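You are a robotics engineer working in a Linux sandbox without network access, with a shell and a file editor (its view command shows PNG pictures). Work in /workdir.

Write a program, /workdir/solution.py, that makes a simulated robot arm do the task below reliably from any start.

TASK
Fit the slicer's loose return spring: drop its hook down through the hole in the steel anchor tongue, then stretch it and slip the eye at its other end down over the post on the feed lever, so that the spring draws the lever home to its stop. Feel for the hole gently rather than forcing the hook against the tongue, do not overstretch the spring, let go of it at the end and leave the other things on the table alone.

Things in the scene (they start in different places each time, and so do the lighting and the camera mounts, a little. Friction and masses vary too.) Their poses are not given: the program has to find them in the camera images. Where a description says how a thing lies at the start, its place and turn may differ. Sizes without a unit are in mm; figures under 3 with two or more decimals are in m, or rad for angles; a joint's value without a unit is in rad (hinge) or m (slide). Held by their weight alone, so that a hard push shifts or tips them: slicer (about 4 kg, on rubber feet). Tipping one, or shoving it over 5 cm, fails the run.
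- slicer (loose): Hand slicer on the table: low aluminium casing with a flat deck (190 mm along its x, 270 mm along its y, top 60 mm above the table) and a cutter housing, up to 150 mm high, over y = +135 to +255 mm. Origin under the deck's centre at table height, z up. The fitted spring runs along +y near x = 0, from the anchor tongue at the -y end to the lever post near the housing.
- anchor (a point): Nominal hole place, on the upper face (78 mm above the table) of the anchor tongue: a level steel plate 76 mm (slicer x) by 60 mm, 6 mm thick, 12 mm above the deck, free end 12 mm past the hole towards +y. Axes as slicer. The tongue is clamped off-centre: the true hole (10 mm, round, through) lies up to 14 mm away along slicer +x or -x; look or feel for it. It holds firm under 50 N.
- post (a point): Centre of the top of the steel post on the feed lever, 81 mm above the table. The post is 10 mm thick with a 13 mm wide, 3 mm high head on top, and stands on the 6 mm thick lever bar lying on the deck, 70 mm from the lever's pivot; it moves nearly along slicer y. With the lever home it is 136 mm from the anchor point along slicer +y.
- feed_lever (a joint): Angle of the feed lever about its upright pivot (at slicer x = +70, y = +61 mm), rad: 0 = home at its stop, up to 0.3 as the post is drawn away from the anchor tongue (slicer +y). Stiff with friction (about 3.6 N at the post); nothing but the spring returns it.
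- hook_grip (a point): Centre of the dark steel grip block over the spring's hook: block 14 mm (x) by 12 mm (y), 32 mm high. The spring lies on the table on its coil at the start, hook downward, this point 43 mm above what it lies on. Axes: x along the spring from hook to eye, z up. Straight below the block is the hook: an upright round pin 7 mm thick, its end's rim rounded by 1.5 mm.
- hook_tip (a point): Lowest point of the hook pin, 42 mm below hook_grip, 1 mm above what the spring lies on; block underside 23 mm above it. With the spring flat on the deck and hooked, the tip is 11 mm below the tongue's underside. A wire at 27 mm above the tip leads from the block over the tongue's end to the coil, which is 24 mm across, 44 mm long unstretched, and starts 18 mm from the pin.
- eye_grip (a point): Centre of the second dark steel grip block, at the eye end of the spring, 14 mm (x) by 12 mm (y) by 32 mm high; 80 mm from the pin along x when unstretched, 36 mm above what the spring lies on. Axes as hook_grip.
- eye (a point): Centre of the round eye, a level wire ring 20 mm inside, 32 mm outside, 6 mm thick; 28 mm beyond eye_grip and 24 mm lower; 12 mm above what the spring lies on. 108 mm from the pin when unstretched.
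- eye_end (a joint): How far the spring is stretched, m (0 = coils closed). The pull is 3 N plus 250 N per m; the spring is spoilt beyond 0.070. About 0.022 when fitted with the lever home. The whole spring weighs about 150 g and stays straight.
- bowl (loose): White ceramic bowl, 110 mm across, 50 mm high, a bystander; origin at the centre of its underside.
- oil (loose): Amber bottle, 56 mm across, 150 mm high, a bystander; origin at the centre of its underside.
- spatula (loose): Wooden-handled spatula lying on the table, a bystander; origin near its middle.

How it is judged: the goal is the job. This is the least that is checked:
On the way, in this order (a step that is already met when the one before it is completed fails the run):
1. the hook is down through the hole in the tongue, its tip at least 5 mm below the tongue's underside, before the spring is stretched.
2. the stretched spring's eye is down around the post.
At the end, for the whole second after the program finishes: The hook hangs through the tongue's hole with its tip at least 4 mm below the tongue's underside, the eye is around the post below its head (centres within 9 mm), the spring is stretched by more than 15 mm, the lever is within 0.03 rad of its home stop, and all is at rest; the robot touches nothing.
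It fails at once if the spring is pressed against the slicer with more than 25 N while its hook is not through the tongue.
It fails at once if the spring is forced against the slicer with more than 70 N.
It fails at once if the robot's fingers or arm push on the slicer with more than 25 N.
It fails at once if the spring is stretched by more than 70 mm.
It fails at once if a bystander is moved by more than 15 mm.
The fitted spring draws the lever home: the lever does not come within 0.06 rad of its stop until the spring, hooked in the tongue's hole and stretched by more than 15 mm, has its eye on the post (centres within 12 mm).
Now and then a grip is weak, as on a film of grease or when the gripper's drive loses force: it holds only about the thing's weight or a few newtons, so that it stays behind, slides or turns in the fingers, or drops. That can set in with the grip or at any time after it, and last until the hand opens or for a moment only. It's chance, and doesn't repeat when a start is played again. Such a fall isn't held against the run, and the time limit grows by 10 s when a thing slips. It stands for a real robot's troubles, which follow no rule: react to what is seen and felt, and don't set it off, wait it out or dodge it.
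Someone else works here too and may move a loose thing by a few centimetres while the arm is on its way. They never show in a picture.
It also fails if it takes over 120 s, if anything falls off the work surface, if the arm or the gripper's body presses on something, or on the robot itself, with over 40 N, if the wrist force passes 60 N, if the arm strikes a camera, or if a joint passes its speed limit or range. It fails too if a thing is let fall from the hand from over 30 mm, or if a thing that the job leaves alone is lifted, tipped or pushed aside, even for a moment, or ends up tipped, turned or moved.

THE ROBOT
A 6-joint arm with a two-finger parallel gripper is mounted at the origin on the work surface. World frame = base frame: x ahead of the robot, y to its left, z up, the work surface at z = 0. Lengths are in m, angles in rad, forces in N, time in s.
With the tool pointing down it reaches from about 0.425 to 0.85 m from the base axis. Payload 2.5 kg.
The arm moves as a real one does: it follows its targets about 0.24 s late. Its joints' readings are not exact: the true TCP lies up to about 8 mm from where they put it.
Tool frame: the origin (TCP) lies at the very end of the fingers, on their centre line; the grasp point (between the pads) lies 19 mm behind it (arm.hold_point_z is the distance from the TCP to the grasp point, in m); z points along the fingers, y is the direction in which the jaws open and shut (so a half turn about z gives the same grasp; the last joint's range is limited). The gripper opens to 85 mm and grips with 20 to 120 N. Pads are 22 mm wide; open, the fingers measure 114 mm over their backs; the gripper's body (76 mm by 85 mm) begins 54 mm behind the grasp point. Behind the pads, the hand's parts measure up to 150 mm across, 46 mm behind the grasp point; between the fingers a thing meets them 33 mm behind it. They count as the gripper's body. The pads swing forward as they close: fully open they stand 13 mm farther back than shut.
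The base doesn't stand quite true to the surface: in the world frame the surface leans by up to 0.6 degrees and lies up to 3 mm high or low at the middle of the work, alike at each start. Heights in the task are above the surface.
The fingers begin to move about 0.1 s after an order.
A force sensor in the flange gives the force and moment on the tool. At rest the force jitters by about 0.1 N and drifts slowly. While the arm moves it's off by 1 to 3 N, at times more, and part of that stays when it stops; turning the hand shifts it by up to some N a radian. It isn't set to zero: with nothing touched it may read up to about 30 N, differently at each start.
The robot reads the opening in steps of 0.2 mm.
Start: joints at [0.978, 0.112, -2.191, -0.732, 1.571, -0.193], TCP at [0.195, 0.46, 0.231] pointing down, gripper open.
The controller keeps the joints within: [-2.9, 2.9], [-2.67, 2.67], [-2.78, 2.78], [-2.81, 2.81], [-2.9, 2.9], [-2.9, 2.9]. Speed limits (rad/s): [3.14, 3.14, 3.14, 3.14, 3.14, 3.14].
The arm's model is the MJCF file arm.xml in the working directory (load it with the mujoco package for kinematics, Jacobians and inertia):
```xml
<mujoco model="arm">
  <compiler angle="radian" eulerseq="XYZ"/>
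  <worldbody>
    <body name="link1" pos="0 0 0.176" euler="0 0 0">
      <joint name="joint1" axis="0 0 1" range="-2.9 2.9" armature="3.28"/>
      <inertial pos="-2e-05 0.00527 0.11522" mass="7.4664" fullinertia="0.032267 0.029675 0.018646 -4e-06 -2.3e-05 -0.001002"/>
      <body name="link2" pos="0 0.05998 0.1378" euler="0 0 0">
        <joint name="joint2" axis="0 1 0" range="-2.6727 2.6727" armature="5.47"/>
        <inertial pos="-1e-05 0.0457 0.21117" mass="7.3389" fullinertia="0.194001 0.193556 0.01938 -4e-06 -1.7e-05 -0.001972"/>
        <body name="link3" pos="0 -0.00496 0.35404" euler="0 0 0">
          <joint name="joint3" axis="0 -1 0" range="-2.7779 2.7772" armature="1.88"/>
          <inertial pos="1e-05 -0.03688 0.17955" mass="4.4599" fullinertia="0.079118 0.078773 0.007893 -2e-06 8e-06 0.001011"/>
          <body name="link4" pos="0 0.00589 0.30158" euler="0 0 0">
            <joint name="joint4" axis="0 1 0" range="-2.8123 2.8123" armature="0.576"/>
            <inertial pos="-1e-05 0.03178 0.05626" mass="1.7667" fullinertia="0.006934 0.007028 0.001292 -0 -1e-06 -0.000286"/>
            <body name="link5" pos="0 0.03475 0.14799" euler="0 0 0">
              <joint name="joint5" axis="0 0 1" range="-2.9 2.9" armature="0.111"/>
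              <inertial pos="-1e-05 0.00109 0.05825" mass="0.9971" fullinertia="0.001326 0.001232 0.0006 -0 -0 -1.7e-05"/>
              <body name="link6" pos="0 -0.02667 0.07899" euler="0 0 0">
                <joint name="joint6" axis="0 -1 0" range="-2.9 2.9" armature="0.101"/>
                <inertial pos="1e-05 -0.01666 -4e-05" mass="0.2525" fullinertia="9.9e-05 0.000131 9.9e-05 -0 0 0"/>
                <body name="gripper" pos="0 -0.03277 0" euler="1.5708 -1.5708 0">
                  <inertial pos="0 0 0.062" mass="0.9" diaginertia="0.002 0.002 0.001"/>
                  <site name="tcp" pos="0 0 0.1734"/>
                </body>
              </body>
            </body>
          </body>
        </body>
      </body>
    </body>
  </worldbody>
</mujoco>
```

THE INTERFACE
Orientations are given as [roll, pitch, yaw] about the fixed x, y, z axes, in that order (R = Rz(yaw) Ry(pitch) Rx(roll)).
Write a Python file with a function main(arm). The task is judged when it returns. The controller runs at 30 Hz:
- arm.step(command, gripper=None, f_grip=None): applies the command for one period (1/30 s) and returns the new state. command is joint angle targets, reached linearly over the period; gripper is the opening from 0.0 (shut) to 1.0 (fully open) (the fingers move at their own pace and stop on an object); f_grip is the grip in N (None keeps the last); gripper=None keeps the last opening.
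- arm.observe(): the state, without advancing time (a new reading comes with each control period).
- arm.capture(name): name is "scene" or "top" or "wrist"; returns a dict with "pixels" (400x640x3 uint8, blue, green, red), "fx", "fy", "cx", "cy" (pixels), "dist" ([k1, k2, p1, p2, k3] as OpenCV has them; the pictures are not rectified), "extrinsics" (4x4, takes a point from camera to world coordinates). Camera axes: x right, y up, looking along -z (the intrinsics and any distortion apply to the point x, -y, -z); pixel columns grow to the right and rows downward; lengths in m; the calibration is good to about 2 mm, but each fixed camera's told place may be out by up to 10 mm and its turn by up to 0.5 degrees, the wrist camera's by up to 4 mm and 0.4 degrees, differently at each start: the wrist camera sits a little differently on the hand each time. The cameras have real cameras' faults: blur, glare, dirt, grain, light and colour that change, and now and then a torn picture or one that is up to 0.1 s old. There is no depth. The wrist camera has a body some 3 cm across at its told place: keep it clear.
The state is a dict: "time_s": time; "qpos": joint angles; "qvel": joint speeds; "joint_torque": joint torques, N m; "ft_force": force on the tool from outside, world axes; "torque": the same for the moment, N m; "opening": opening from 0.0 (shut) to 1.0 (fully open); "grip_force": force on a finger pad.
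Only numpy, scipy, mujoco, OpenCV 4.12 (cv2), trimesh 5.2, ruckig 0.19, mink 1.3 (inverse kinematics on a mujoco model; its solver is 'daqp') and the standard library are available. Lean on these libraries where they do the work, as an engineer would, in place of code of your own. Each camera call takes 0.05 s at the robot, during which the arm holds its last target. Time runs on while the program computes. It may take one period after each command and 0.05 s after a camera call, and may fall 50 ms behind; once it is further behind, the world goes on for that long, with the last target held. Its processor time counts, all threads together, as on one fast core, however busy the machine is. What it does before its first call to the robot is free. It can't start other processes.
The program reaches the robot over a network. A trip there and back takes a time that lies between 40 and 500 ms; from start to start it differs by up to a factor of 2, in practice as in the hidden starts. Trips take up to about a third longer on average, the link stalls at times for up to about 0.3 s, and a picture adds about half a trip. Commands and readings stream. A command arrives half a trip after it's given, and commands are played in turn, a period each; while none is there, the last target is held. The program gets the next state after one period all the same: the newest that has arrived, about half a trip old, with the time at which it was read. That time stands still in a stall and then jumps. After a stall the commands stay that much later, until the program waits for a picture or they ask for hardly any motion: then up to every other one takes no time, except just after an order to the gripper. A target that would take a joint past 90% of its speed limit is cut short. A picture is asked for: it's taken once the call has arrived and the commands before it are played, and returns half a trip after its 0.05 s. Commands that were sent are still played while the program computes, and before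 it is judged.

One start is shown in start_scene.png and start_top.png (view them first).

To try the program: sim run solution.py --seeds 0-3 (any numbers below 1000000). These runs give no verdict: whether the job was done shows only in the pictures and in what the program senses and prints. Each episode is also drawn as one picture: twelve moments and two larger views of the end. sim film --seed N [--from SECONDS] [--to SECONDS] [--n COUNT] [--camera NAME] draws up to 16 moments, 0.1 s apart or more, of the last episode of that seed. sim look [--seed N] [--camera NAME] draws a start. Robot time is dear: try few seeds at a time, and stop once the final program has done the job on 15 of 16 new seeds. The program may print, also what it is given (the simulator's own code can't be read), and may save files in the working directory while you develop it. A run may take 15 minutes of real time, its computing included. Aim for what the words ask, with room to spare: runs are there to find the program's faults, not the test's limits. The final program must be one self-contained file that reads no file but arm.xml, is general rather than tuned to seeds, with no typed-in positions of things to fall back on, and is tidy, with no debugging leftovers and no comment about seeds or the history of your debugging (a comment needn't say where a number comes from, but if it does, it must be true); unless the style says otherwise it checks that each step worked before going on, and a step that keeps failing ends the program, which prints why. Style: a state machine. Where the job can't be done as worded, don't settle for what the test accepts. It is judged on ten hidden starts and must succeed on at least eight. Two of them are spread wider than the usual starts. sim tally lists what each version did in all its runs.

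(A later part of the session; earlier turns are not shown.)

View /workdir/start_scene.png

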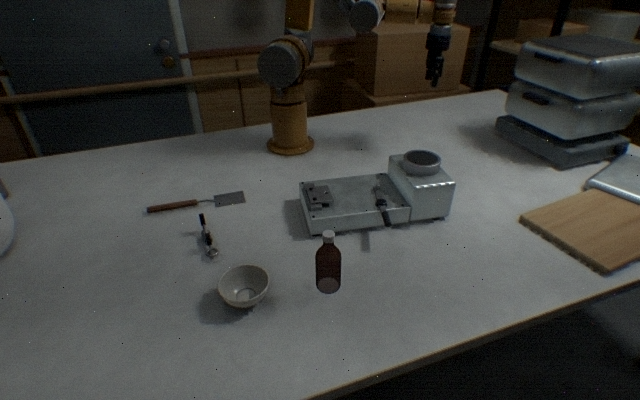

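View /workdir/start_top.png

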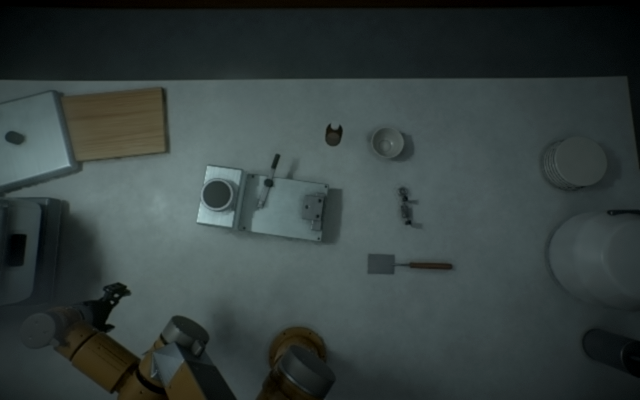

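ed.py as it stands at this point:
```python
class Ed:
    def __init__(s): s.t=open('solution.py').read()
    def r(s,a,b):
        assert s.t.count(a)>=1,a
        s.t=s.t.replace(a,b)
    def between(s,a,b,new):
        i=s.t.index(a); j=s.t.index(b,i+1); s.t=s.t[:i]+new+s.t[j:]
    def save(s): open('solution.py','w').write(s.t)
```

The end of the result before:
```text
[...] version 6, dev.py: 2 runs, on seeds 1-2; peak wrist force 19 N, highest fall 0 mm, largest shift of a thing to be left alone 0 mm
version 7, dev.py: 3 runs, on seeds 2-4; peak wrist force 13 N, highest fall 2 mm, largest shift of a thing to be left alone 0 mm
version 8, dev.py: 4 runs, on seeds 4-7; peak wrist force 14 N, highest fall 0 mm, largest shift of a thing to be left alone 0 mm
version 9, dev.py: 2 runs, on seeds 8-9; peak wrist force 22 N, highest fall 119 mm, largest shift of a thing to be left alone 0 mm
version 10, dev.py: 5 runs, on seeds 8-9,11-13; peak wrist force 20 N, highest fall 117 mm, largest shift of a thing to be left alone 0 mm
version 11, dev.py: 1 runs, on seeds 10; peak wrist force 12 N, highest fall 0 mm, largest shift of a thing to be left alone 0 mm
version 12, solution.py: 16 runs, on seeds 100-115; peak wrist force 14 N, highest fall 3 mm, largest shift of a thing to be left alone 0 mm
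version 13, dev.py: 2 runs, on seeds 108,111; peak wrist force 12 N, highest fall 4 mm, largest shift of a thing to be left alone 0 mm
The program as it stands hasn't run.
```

```bash
cd /workdir && sed -n 934,948p solution.py; echo ......; sed -n '/    def ease/,$p' solution.py; cat inj.py ld.py
```

```bash
cd /workdir && cat > t1.py <<'E'
from ld import *
rng=np.random.default_rng(1)
pts=np.array([HOOK_TIP,EYE])
for k in ('950c','4670'):
    P,V=load(k)
    gap=[p['s']['opening']*85 for p in P]; g=next(i for i in range(3,len(P)) if gap[i]<15)
    base=V(g-1).tool@np.linalg.inv(GRASP); spread=[.004]*3+[.02,.015,.04,1e-6]
    st=lambda T,a:Spring(T@frame(rng.uniform(-1,1,3)*a*[.002,.002,.004])@turn_about(MIDDLE,rng.uniform(-1,1,3)*a*[.015,.01,.045]))
    for i in (g-2,g-1):
        v=V(i)
        ref=max((fit(v,st(base,1.2),spread,MIDDLE,WIDE) for n in range(25)),key=lambda s:s.match)
        print(k,i,'ref',round(ref.match,3),apply(ref.pose,pts).ravel()*1e3)
        for n in range(4):
            a=best_fit(v,st(ref.pose,1),spread,MIDDLE); print('   ',round(a.match,3),apply(a.pose,pts).ravel()*1e3, round(a.quality(),2))
E
OMP_NUM_THREADS=1 python t1.py
```

```text
                    continue
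                then = self.plan_grasp(spring)
                if then is not None and (is_square(np.linalg.inv(then) @ spring) or then[2, 2] > -0.75):
                    return tool
        raise Abort("there is no free place to put the spring down")

    def hooked_pose(self, toward, tilt=0.0, stretch=0.0):
        """Tool pose that has the hook in the hole and the spring pointing at a point."""
        up, hole = self.slicer.pose[:3, 2], self.slicer.hole()
        side = unit(np.cross(up, toward - hole))
        flat = frame(hole + (DECK_Z + HOVER - ANCHOR[2]) * up)
        flat[:3, :3] = np.c_[np.cross(side, up), side, up]
        return flat @ turn_about(13.5 * MM * Z, -tilt * Y) @ frame(stretch * X) @ np.linalg.inv(self.held)

    def stretch_to(self, point):
......
    def ease(self):
        """Give way to the spring as it draws the lever home, and let go once the lever is seen to have come."""
        robot = self.robot
        if self.pull() < 0.4 * SPRING_RATE * self.stretch_to(self.aim_point):
            raise Slipped("the spring has stopped pulling")
        robot.move(self.eye_pose(self.resting_point()), 0.02)
        for _ in range(2):
            view = robot.look()
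            view.blockers += Spring(view.tool @ self.held).cover()
            if scan_lever(view, self.slicer).joints[1] < 0.08:
                return self.withdraw
        self.say("  the lever has not followed")
        robot.move(self.eye_pose(apply(self.slicer.pose, POST_HOME), TILT), 0.02)
        return self.slacken

    def withdraw(self):
        """Let go of the spring on the slicer."""
        self.robot.release()
        self.robot.move(raised(self.robot.pose, 35 * MM), 0.12)
        return self.verify

    def verify(self):
        """See whether hook, eye and lever are where they belong."""
        self.robot.move(pointing_down(apply(self.slicer.pose, mm(0, -10, 175)), heading(self.slicer.pose[:, 0])))
        for _ in range(3):
            view = self.robot.look()
            slicer = fit(view, scan_lever(view, self.slicer), [2 * MM] * 3 + [0.005, 0.005, 0.008, 0.3 * MM, 0.02], ANCHOR)
            lever, toward = slicer.joints[1], slicer.post() - slicer.hole()
            # Under the pull the pin lies 1.5 mm off the hole's centre, and the eye 5 mm off the post's.
            pose = frame(slicer.hole() + (DECK_Z - ANCHOR[2]) * Z + 1.5 * MM * unit(toward), heading(toward) * Z)
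            if lever > 0.08 and slicer.quality() > 0.5:
                break
            spring = fit(view, Spring(pose, [self.stretch_to(slicer.post()) - 6.5 * MM]),
                         [1.5 * MM] * 3 + [0.15, 0.02, 0.02, 2 * MM], MIDDLE)
            off_post = np.linalg.norm((apply(spring.eye_end(), EYE) - slicer.post())[:2])
            depth = (slicer.hole() - apply(spring.pose, HOOK_TIP))[2] - 6 * MM
            self.say(f"  lever {lever:.3f} rad, stretch {spring.joints[0] / MM:.0f} mm, eye {off_post / MM:.0f} mm off "
                     f"the post's centre, tip {depth / MM:.0f} mm below the tongue (match {spring.quality():.2f})")
            if spring.quality() > 0.5 and lever < 0.03 and off_post < 9 * MM and depth > 4 * MM:
                return None
        if lever < 0.06:
            raise Abort("the lever is at its stop, but the pictures don't show the spring in place")
        self.slicer, self.guesses, self.dropped = slicer, [pose], True
        return self.seek

    def recover(self):
        """After a slip: feel what is left in the hand, and choose the way back."""
        robot = self.robot
        robot.holding, self.dropped = False, True
        where = robot.forward(robot.state["qpos"]) @ self.held
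        robot.hold(0.5)
        robot.settle()
        if self.hooked:
            if self.pull() > 4:
                return self.slacken
            if not robot.has_block() or self.eye_is_down():
                return self.withdraw
            robot.holding = True
            return self.carry if self.stretch_to(apply(robot.pose @ self.held, EYE)) > 15 * MM else self.slacken
        if apply(where, MIDDLE)[2] < apply(self.spring.pose, MIDDLE)[2] + 10 * MM or not robot.has_block():
            robot.release()
            self.guesses = [where]
            if np.linalg.norm((where - self.spring.pose)[:2, 3]) > 0.1:
                self.guesses.append(self.spring.pose)
            return self.seek
        return self.set_down

    def slacken(self):
        """Take the pull off the hand, so that the spring doesn't snap back when it is let go."""
        robot = self.robot
        robot.holding = False
        spring, taut = robot.pose @ self.held, self.pull() > 4
        eye = apply(spring, EYE)
        if self.eye_is_down():
            robot.move(self.eye_pose(self.resting_point()), 0.015, lambda: self.pull() < 1)
            return self.withdraw
        robot.move(self.hooked_pose(eye, max(0.0, spring[2, 0]), MM), 0.025, lambda: taut and self.pull() < 1)
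        if self.stretch_to(apply(robot.pose @ self.held, EYE)) < 5 * MM and robot.has_block():
            robot.press(self.hooked_pose(eye, 0, MM), 0.01, 4)
        return self.withdraw


def main(arm):
    job = Job(arm)
    try:
        job.run()
        job.say("done: the spring is fitted and the lever is home")
    except Abort as reason:
        job.say(f"stopped: {reason}")
STATE,DELAY,GAP,DUR=open('inj.txt').read().split()
_say=Job.say; T={}
def say(self,text):
    if text==STATE and 't' not in T: T['t']=self.robot.state['time_s']+float(DELAY)
    _say(self,text)
Job.say=say
_step=Rec.step
def step(s,q,g=None,f=None):
    t=s.s['time_s']
    if 't' in T and 'on' not in T and t>T['t']: T['on']=t; g=float(GAP)/85; print('INJECT',t)
    elif 'on' in T and 'off' not in T:
        if g is not None: T['off']=1
        elif t>T['on']+float(DUR): T['off']=1; g=0.
    return _step(s,q,g,f)
Rec.step=step
from solution import *; from dbg import *
m=mujoco.MjModel.from_xml_path('arm.xml'); d=mujoco.MjData(m)
def fk(q): d.qpos[:]=q; mujoco.mj_kinematics(m,d); T=np.eye(4);T[:3,:3]=d.site_xmat[0].reshape(3,3);T[:3,3]=d.site_xpos[0];return T
def load(k):
    P,L=pickle.load(open(f'd/{k}.pkl','rb')); mount=np.linalg.inv(fk(P[0]['s']['qpos']))@View(P[0]).camera
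    def V(i,hand=False):
        v=View(P[i])
        if hand: v.camera=mount
        v.tool=v.camera@np.linalg.inv(mount); v.blockers=finger_boxes(v.tool,P[i]['s']['opening']); return v
    return P,V
```

```text
950c 4 ref 0.43 [ 547.95 -190.78    4.72  486.6  -101.71   14.06]
    0.486 [ 548.05 -190.56    5.16  490.42  -98.99   14.03] 0.74
    0.486 [ 548.07 -190.57    5.2   490.42  -99.     14.  ] 0.74
    0.486 [ 548.06 -190.56    5.16  490.43  -98.99   14.03] 0.75
    0.486 [ 548.07 -190.57    5.18  490.42  -99.01   13.98] 0.75
950c 5 ref 0.483 [ 547.91 -190.14    5.21  490.49  -98.5    14.64]
    0.484 [ 548.   -190.11    5.25  490.57  -98.46   14.64] 0.76
    0.484 [ 548.   -190.13    5.28  490.49  -98.53   14.56] 0.77
    0.483 [ 548.   -190.13    5.46  490.53  -98.49   14.63] 0.76
    0.483 [ 548.01 -190.12    5.43  490.5   -98.5    14.59] 0.77
4670 9 ref 0.43 [ 523.25 -319.11    9.83  625.83 -284.94   19.61]
    0.508 [ 524.64 -319.54   10.16  628.42 -290.01   22.06] 0.76
    0.508 [ 524.72 -319.56   10.38  628.52 -290.08   22.27] 0.75
    0.508 [ 524.75 -319.56   10.41  628.55 -290.11   22.33] 0.75
    0.508 [ 524.72 -319.56   10.38  628.52 -290.08   22.27] 0.75
4670 10 ref 0.478 [ 524.56 -319.52   10.47  628.33 -289.92   22.32]
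    0.481 [ 524.64 -319.53   10.5   628.43 -290.07   22.55] 0.77
    0.479 [ 524.63 -319.5    10.48  628.42 -290.04   22.56] 0.76
    0.479 [ 524.63 -319.5    10.48  628.41 -290.03   22.54] 0.76
    0.479 [ 524.63 -319.5    10.47  628.4  -290.01   22.53] 0.76
```

```bash
cd /workdir && cat > e.py <<'E'
from ed import Ed
e=Ed()
e.r("self.see(lambda view: fit(view, self.spring, spread, MIDDLE), 0.45)","self.see(lambda view: best_fit(view, self.spring, spread, MIDDLE), 0.45)")
e.r("[3 * MM, 0.5 * MM, 0.25 * MM, 0.02, 0.008, 0.015, FIXED]","[3 * MM, 0.5 * MM, 0.25 * MM, 0.02, 0.008, 0.03, FIXED]")
e.r("found = fit(view, Spring(view.tool @ square), spread, EYE_BLOCK, WIDE)","found = best_fit(view, Spring(view.tool @ square), spread, EYE_BLOCK, MM)")
e.r("""[2 * MM] * 3 + [0.02, 0.008, 0.012, FIXED], EYE_BLOCK, 2 * MM, NARROW)
            if found.seen["ring"] > 0.6 and found.seen["hook block"] > 0.6:""","""[2 * MM] * 3 + [0.02, 0.008, 0.025, FIXED], EYE_BLOCK, 3 * MM, NARROW)
            if min(found.seen["ring"], found.seen["hook block"]) > 0.45 and found.in_hand_quality() > 0.6:""")
e.r("UPRIGHT + ON_SIDE, self.floor_at), 0.6, 1)","UPRIGHT + ON_SIDE, self.floor_at), 0.55, 1)")
e.save()
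E
python e.py
cat > t2.py <<'E'
from ld import *
import glob,types
from multiprocessing import Pool
pts=np.array([HOOK_TIP,EYE])
def job(k):
    P,V=load(k); out=[]
    gap=[p['s']['opening']*85 for p in P]; g=next(i for i in range(3,len(P)) if gap[i]<15)
    base=V(g-1).tool@np.linalg.inv(GRASP)
    s=best_fit(V(g-1),Spring(base),[.004]*3+[.02,.015,.04,1e-6],MIDDLE)
    if s.quality()<.5: return []
    held=np.linalg.inv(V(g-1).tool)@s.pose
    roll = np.arctan2(-held[0, 2], -held[2, 2])
    square = frame(rotvec=roll * Y) @ frame(rotvec=np.pi * (held[1, 0] > 0) * Z) @ np.linalg.inv(GRASP)
    square[:3, 3] += apply(held, EYE_BLOCK) * (1, 0, 1) - apply(square, EYE_BLOCK)
    v=V(g)
    f=best_fit(v,Spring(v.tool@square),[3 * MM, 0.5 * MM, 0.25 * MM, 0.02, 0.008, 0.03, FIXED],EYE_BLOCK,MM)
    held=np.linalg.inv(v.tool)@f.pose
    out.append(f"{k} lift shift {np.linalg.norm((apply(held, EYE_BLOCK) - apply(square, EYE_BLOCK))[::2])*1e3:.1f} q {f.in_hand_quality():.2f} {apply(held,pts).ravel()*1e3}")
    me=types.SimpleNamespace(held=held,hooked=False,shifted=False,say=lambda t:out.append(t))
    for i in range(g+1,min(g+5,len(P))):
        if gap[i]>15 or P[i]['name']!='wrist' or V(i).tool[2,3]<0.115: break
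        b=me.held
        try: Job.watch_spring(me,V(i))
        except Slipped as x: out.append(str(x))
        a=assess(V(i),Spring(V(i).tool@me.held))
        out.append(f"     {i} z{V(i).tool[2,3]:.2f} upd {b is not me.held} ring {a.seen['ring']:.2f} hb {a.seen['hook block']:.2f} {apply(me.held,pts).ravel()*1e3}")
    return out
for o in sum(Pool(4).map(job,[f[2:6] for f in glob.glob('d/????.pkl')]),[]): print(o)
E
OMP_NUM_THREADS=1 python t2.py
```

```text
453c lift shift 0.9 q 0.97 [ -0.18  79.86  30.31  -0.35 -28.11  19.01]
     7 z0.21 upd True ring 0.93 hb 0.96 [  0.26  79.6   29.56   0.27 -28.32  17.83]
     8 z0.14 upd True ring 1.00 hb 0.93 [  0.24  79.7   29.75   0.07 -28.21  17.91]
     9 z0.14 upd True ring 1.00 hb 0.93 [  0.11  79.73  29.78   0.1  -28.17  17.84]
5dbd lift shift 0.1 q 0.99 [  0.53  78.19  28.41   0.69 -29.79  17.18]
     7 z0.21 upd True ring 0.81 hb 0.93 [  0.77  78.09  28.69   0.71 -29.92  17.8 ]
     8 z0.14 upd True ring 0.95 hb 0.96 [  1.08  78.22  28.39   0.71 -29.77  17.32]
     9 z0.14 upd True ring 0.95 hb 0.89 [  1.19  78.24  28.39   0.79 -29.73  17.08]
f99f lift shift 0.9 q 0.95 [  1.01  77.1   27.53   1.46 -30.87  16.3 ]
     7 z0.21 upd True ring 1.00 hb 0.93 [  0.63  76.91  29.44   0.44 -31.06  18.2 ]
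     8 z0.14 upd True ring 1.00 hb 0.96 [  0.73  76.92  29.05   0.49 -31.08  17.98]
     9 z0.14 upd True ring 1.00 hb 0.93 [  0.68  76.91  29.08   0.44 -31.1   18.14]
     10 z0.14 upd True ring 1.00 hb 0.96 [  0.76  76.92  28.92   0.43 -31.11  18.18]
a2a8 lift shift 1.0 q 0.97 [  0.    76.88  29.74  -0.13 -31.1   18.56]
950c lift shift 0.1 q 0.96 [  1.33  79.    27.96   4.93 -28.94  16.95]
     7 z0.21 upd True ring 0.86 hb 0.93 [  1.36  78.87  27.99   5.02 -29.07  17.02]
     8 z0.14 upd True ring 0.94 hb 0.88 [  1.59  79.07  27.43   5.17 -28.87  16.39]
     9 z0.14 upd True ring 0.92 hb 0.93 [  1.46  79.08  27.95   4.92 -28.86  16.87]
9f9a lift shift 0.1 q 0.98 [  0.24  78.44  29.55   0.41 -29.57  18.62]
     8 z0.21 upd True ring 0.86 hb 0.96 [  0.44  78.19  29.32   0.91 -29.82  18.42]
     9 z0.14 upd True ring 0.90 hb 0.93 [  0.2   78.28  29.33   0.63 -29.73  18.46]
     10 z0.14 upd True ring 0.88 hb 0.96 [  0.06  78.39  29.68   0.42 -29.63  18.87]
ce73 lift shift 2.0 q 0.94 [  0.66  79.21  28.93   0.2  -28.76  17.64]
     7 z0.21 upd True ring 0.93 hb 0.89 [  1.    79.16  29.17   0.3  -28.83  18.05]
     8 z0.14 upd True ring 1.00 hb 0.96 [  0.7   79.24  29.45   0.13 -28.74  18.25]
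     9 z0.14 upd True ring 0.98 hb 0.93 [  0.65  79.24  29.47   0.1  -28.74  18.3 ]
4670 lift shift 1.0 q 0.94 [  1.68  78.66  27.89   4.56 -29.26  16.55]
     12 z0.21 upd True ring 0.72 hb 0.96 [  2.03  78.31  27.21   5.02 -29.59  15.68]
     13 z0.14 upd True ring 0.68 hb 0.93 [  1.98  78.4   27.3    5.02 -29.51  15.89]
     14 z0.14 upd True ring 0.66 hb 0.93 [  2.07  78.4   27.23   4.99 -29.54  15.94]
6b4d lift shift 0.2 q 0.97 [  1.77  79.24  27.11   4.18 -28.65  15.35]
     7 z0.21 upd True ring 0.73 hb 0.96 [  2.    79.05  27.42   4.27 -28.81  15.32]
     8 z0.14 upd True ring 0.84 hb 0.96 [  1.71  79.17  27.93   3.98 -28.63  15.36]
     9 z0.14 upd True ring 0.79 hb 0.96 [  1.73  79.16  27.95   3.98 -28.63  15.26]
f602 lift shift 0.3 q 0.98 [ -0.02  79.57  29.66   0.14 -28.39  18.3 ]
86c0 lift shift 0.9 q 0.94 [ -0.73  81.56  32.4   -1.75 -26.42  21.23]
     7 z0.21 upd True ring 0.78 hb 0.89 [  0.57  80.02  29.93  -0.51 -27.94  18.67]
     8 z0.14 upd True ring 0.90 hb 0.96 [  0.4   79.86  29.61   0.01 -28.09  18.14]
     9 z0.14 upd True ring 0.90 hb 1.00 [  0.41  79.86  29.62   0.09 -28.07  18.03]
e1db lift shift 0.5 q 0.98 [  0.23  79.36  29.01   0.67 -28.63  17.9 ]
6b44 lift shift 0.9 q 0.94 [  0.71  80.8   28.37   1.   -27.1   16.45]
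     7 z0.21 upd True ring 0.72 hb 0.92 [  0.53  81.07  30.18   0.08 -26.82  18.13]
     8 z0.14 upd True ring 0.95 hb 1.00 [  0.78  80.9   29.75   0.39 -26.98  17.7 ]
     9 z0.14 upd True ring 0.93 hb 0.96 [  0.83  80.88  29.73   0.44 -27.    17.65]
```

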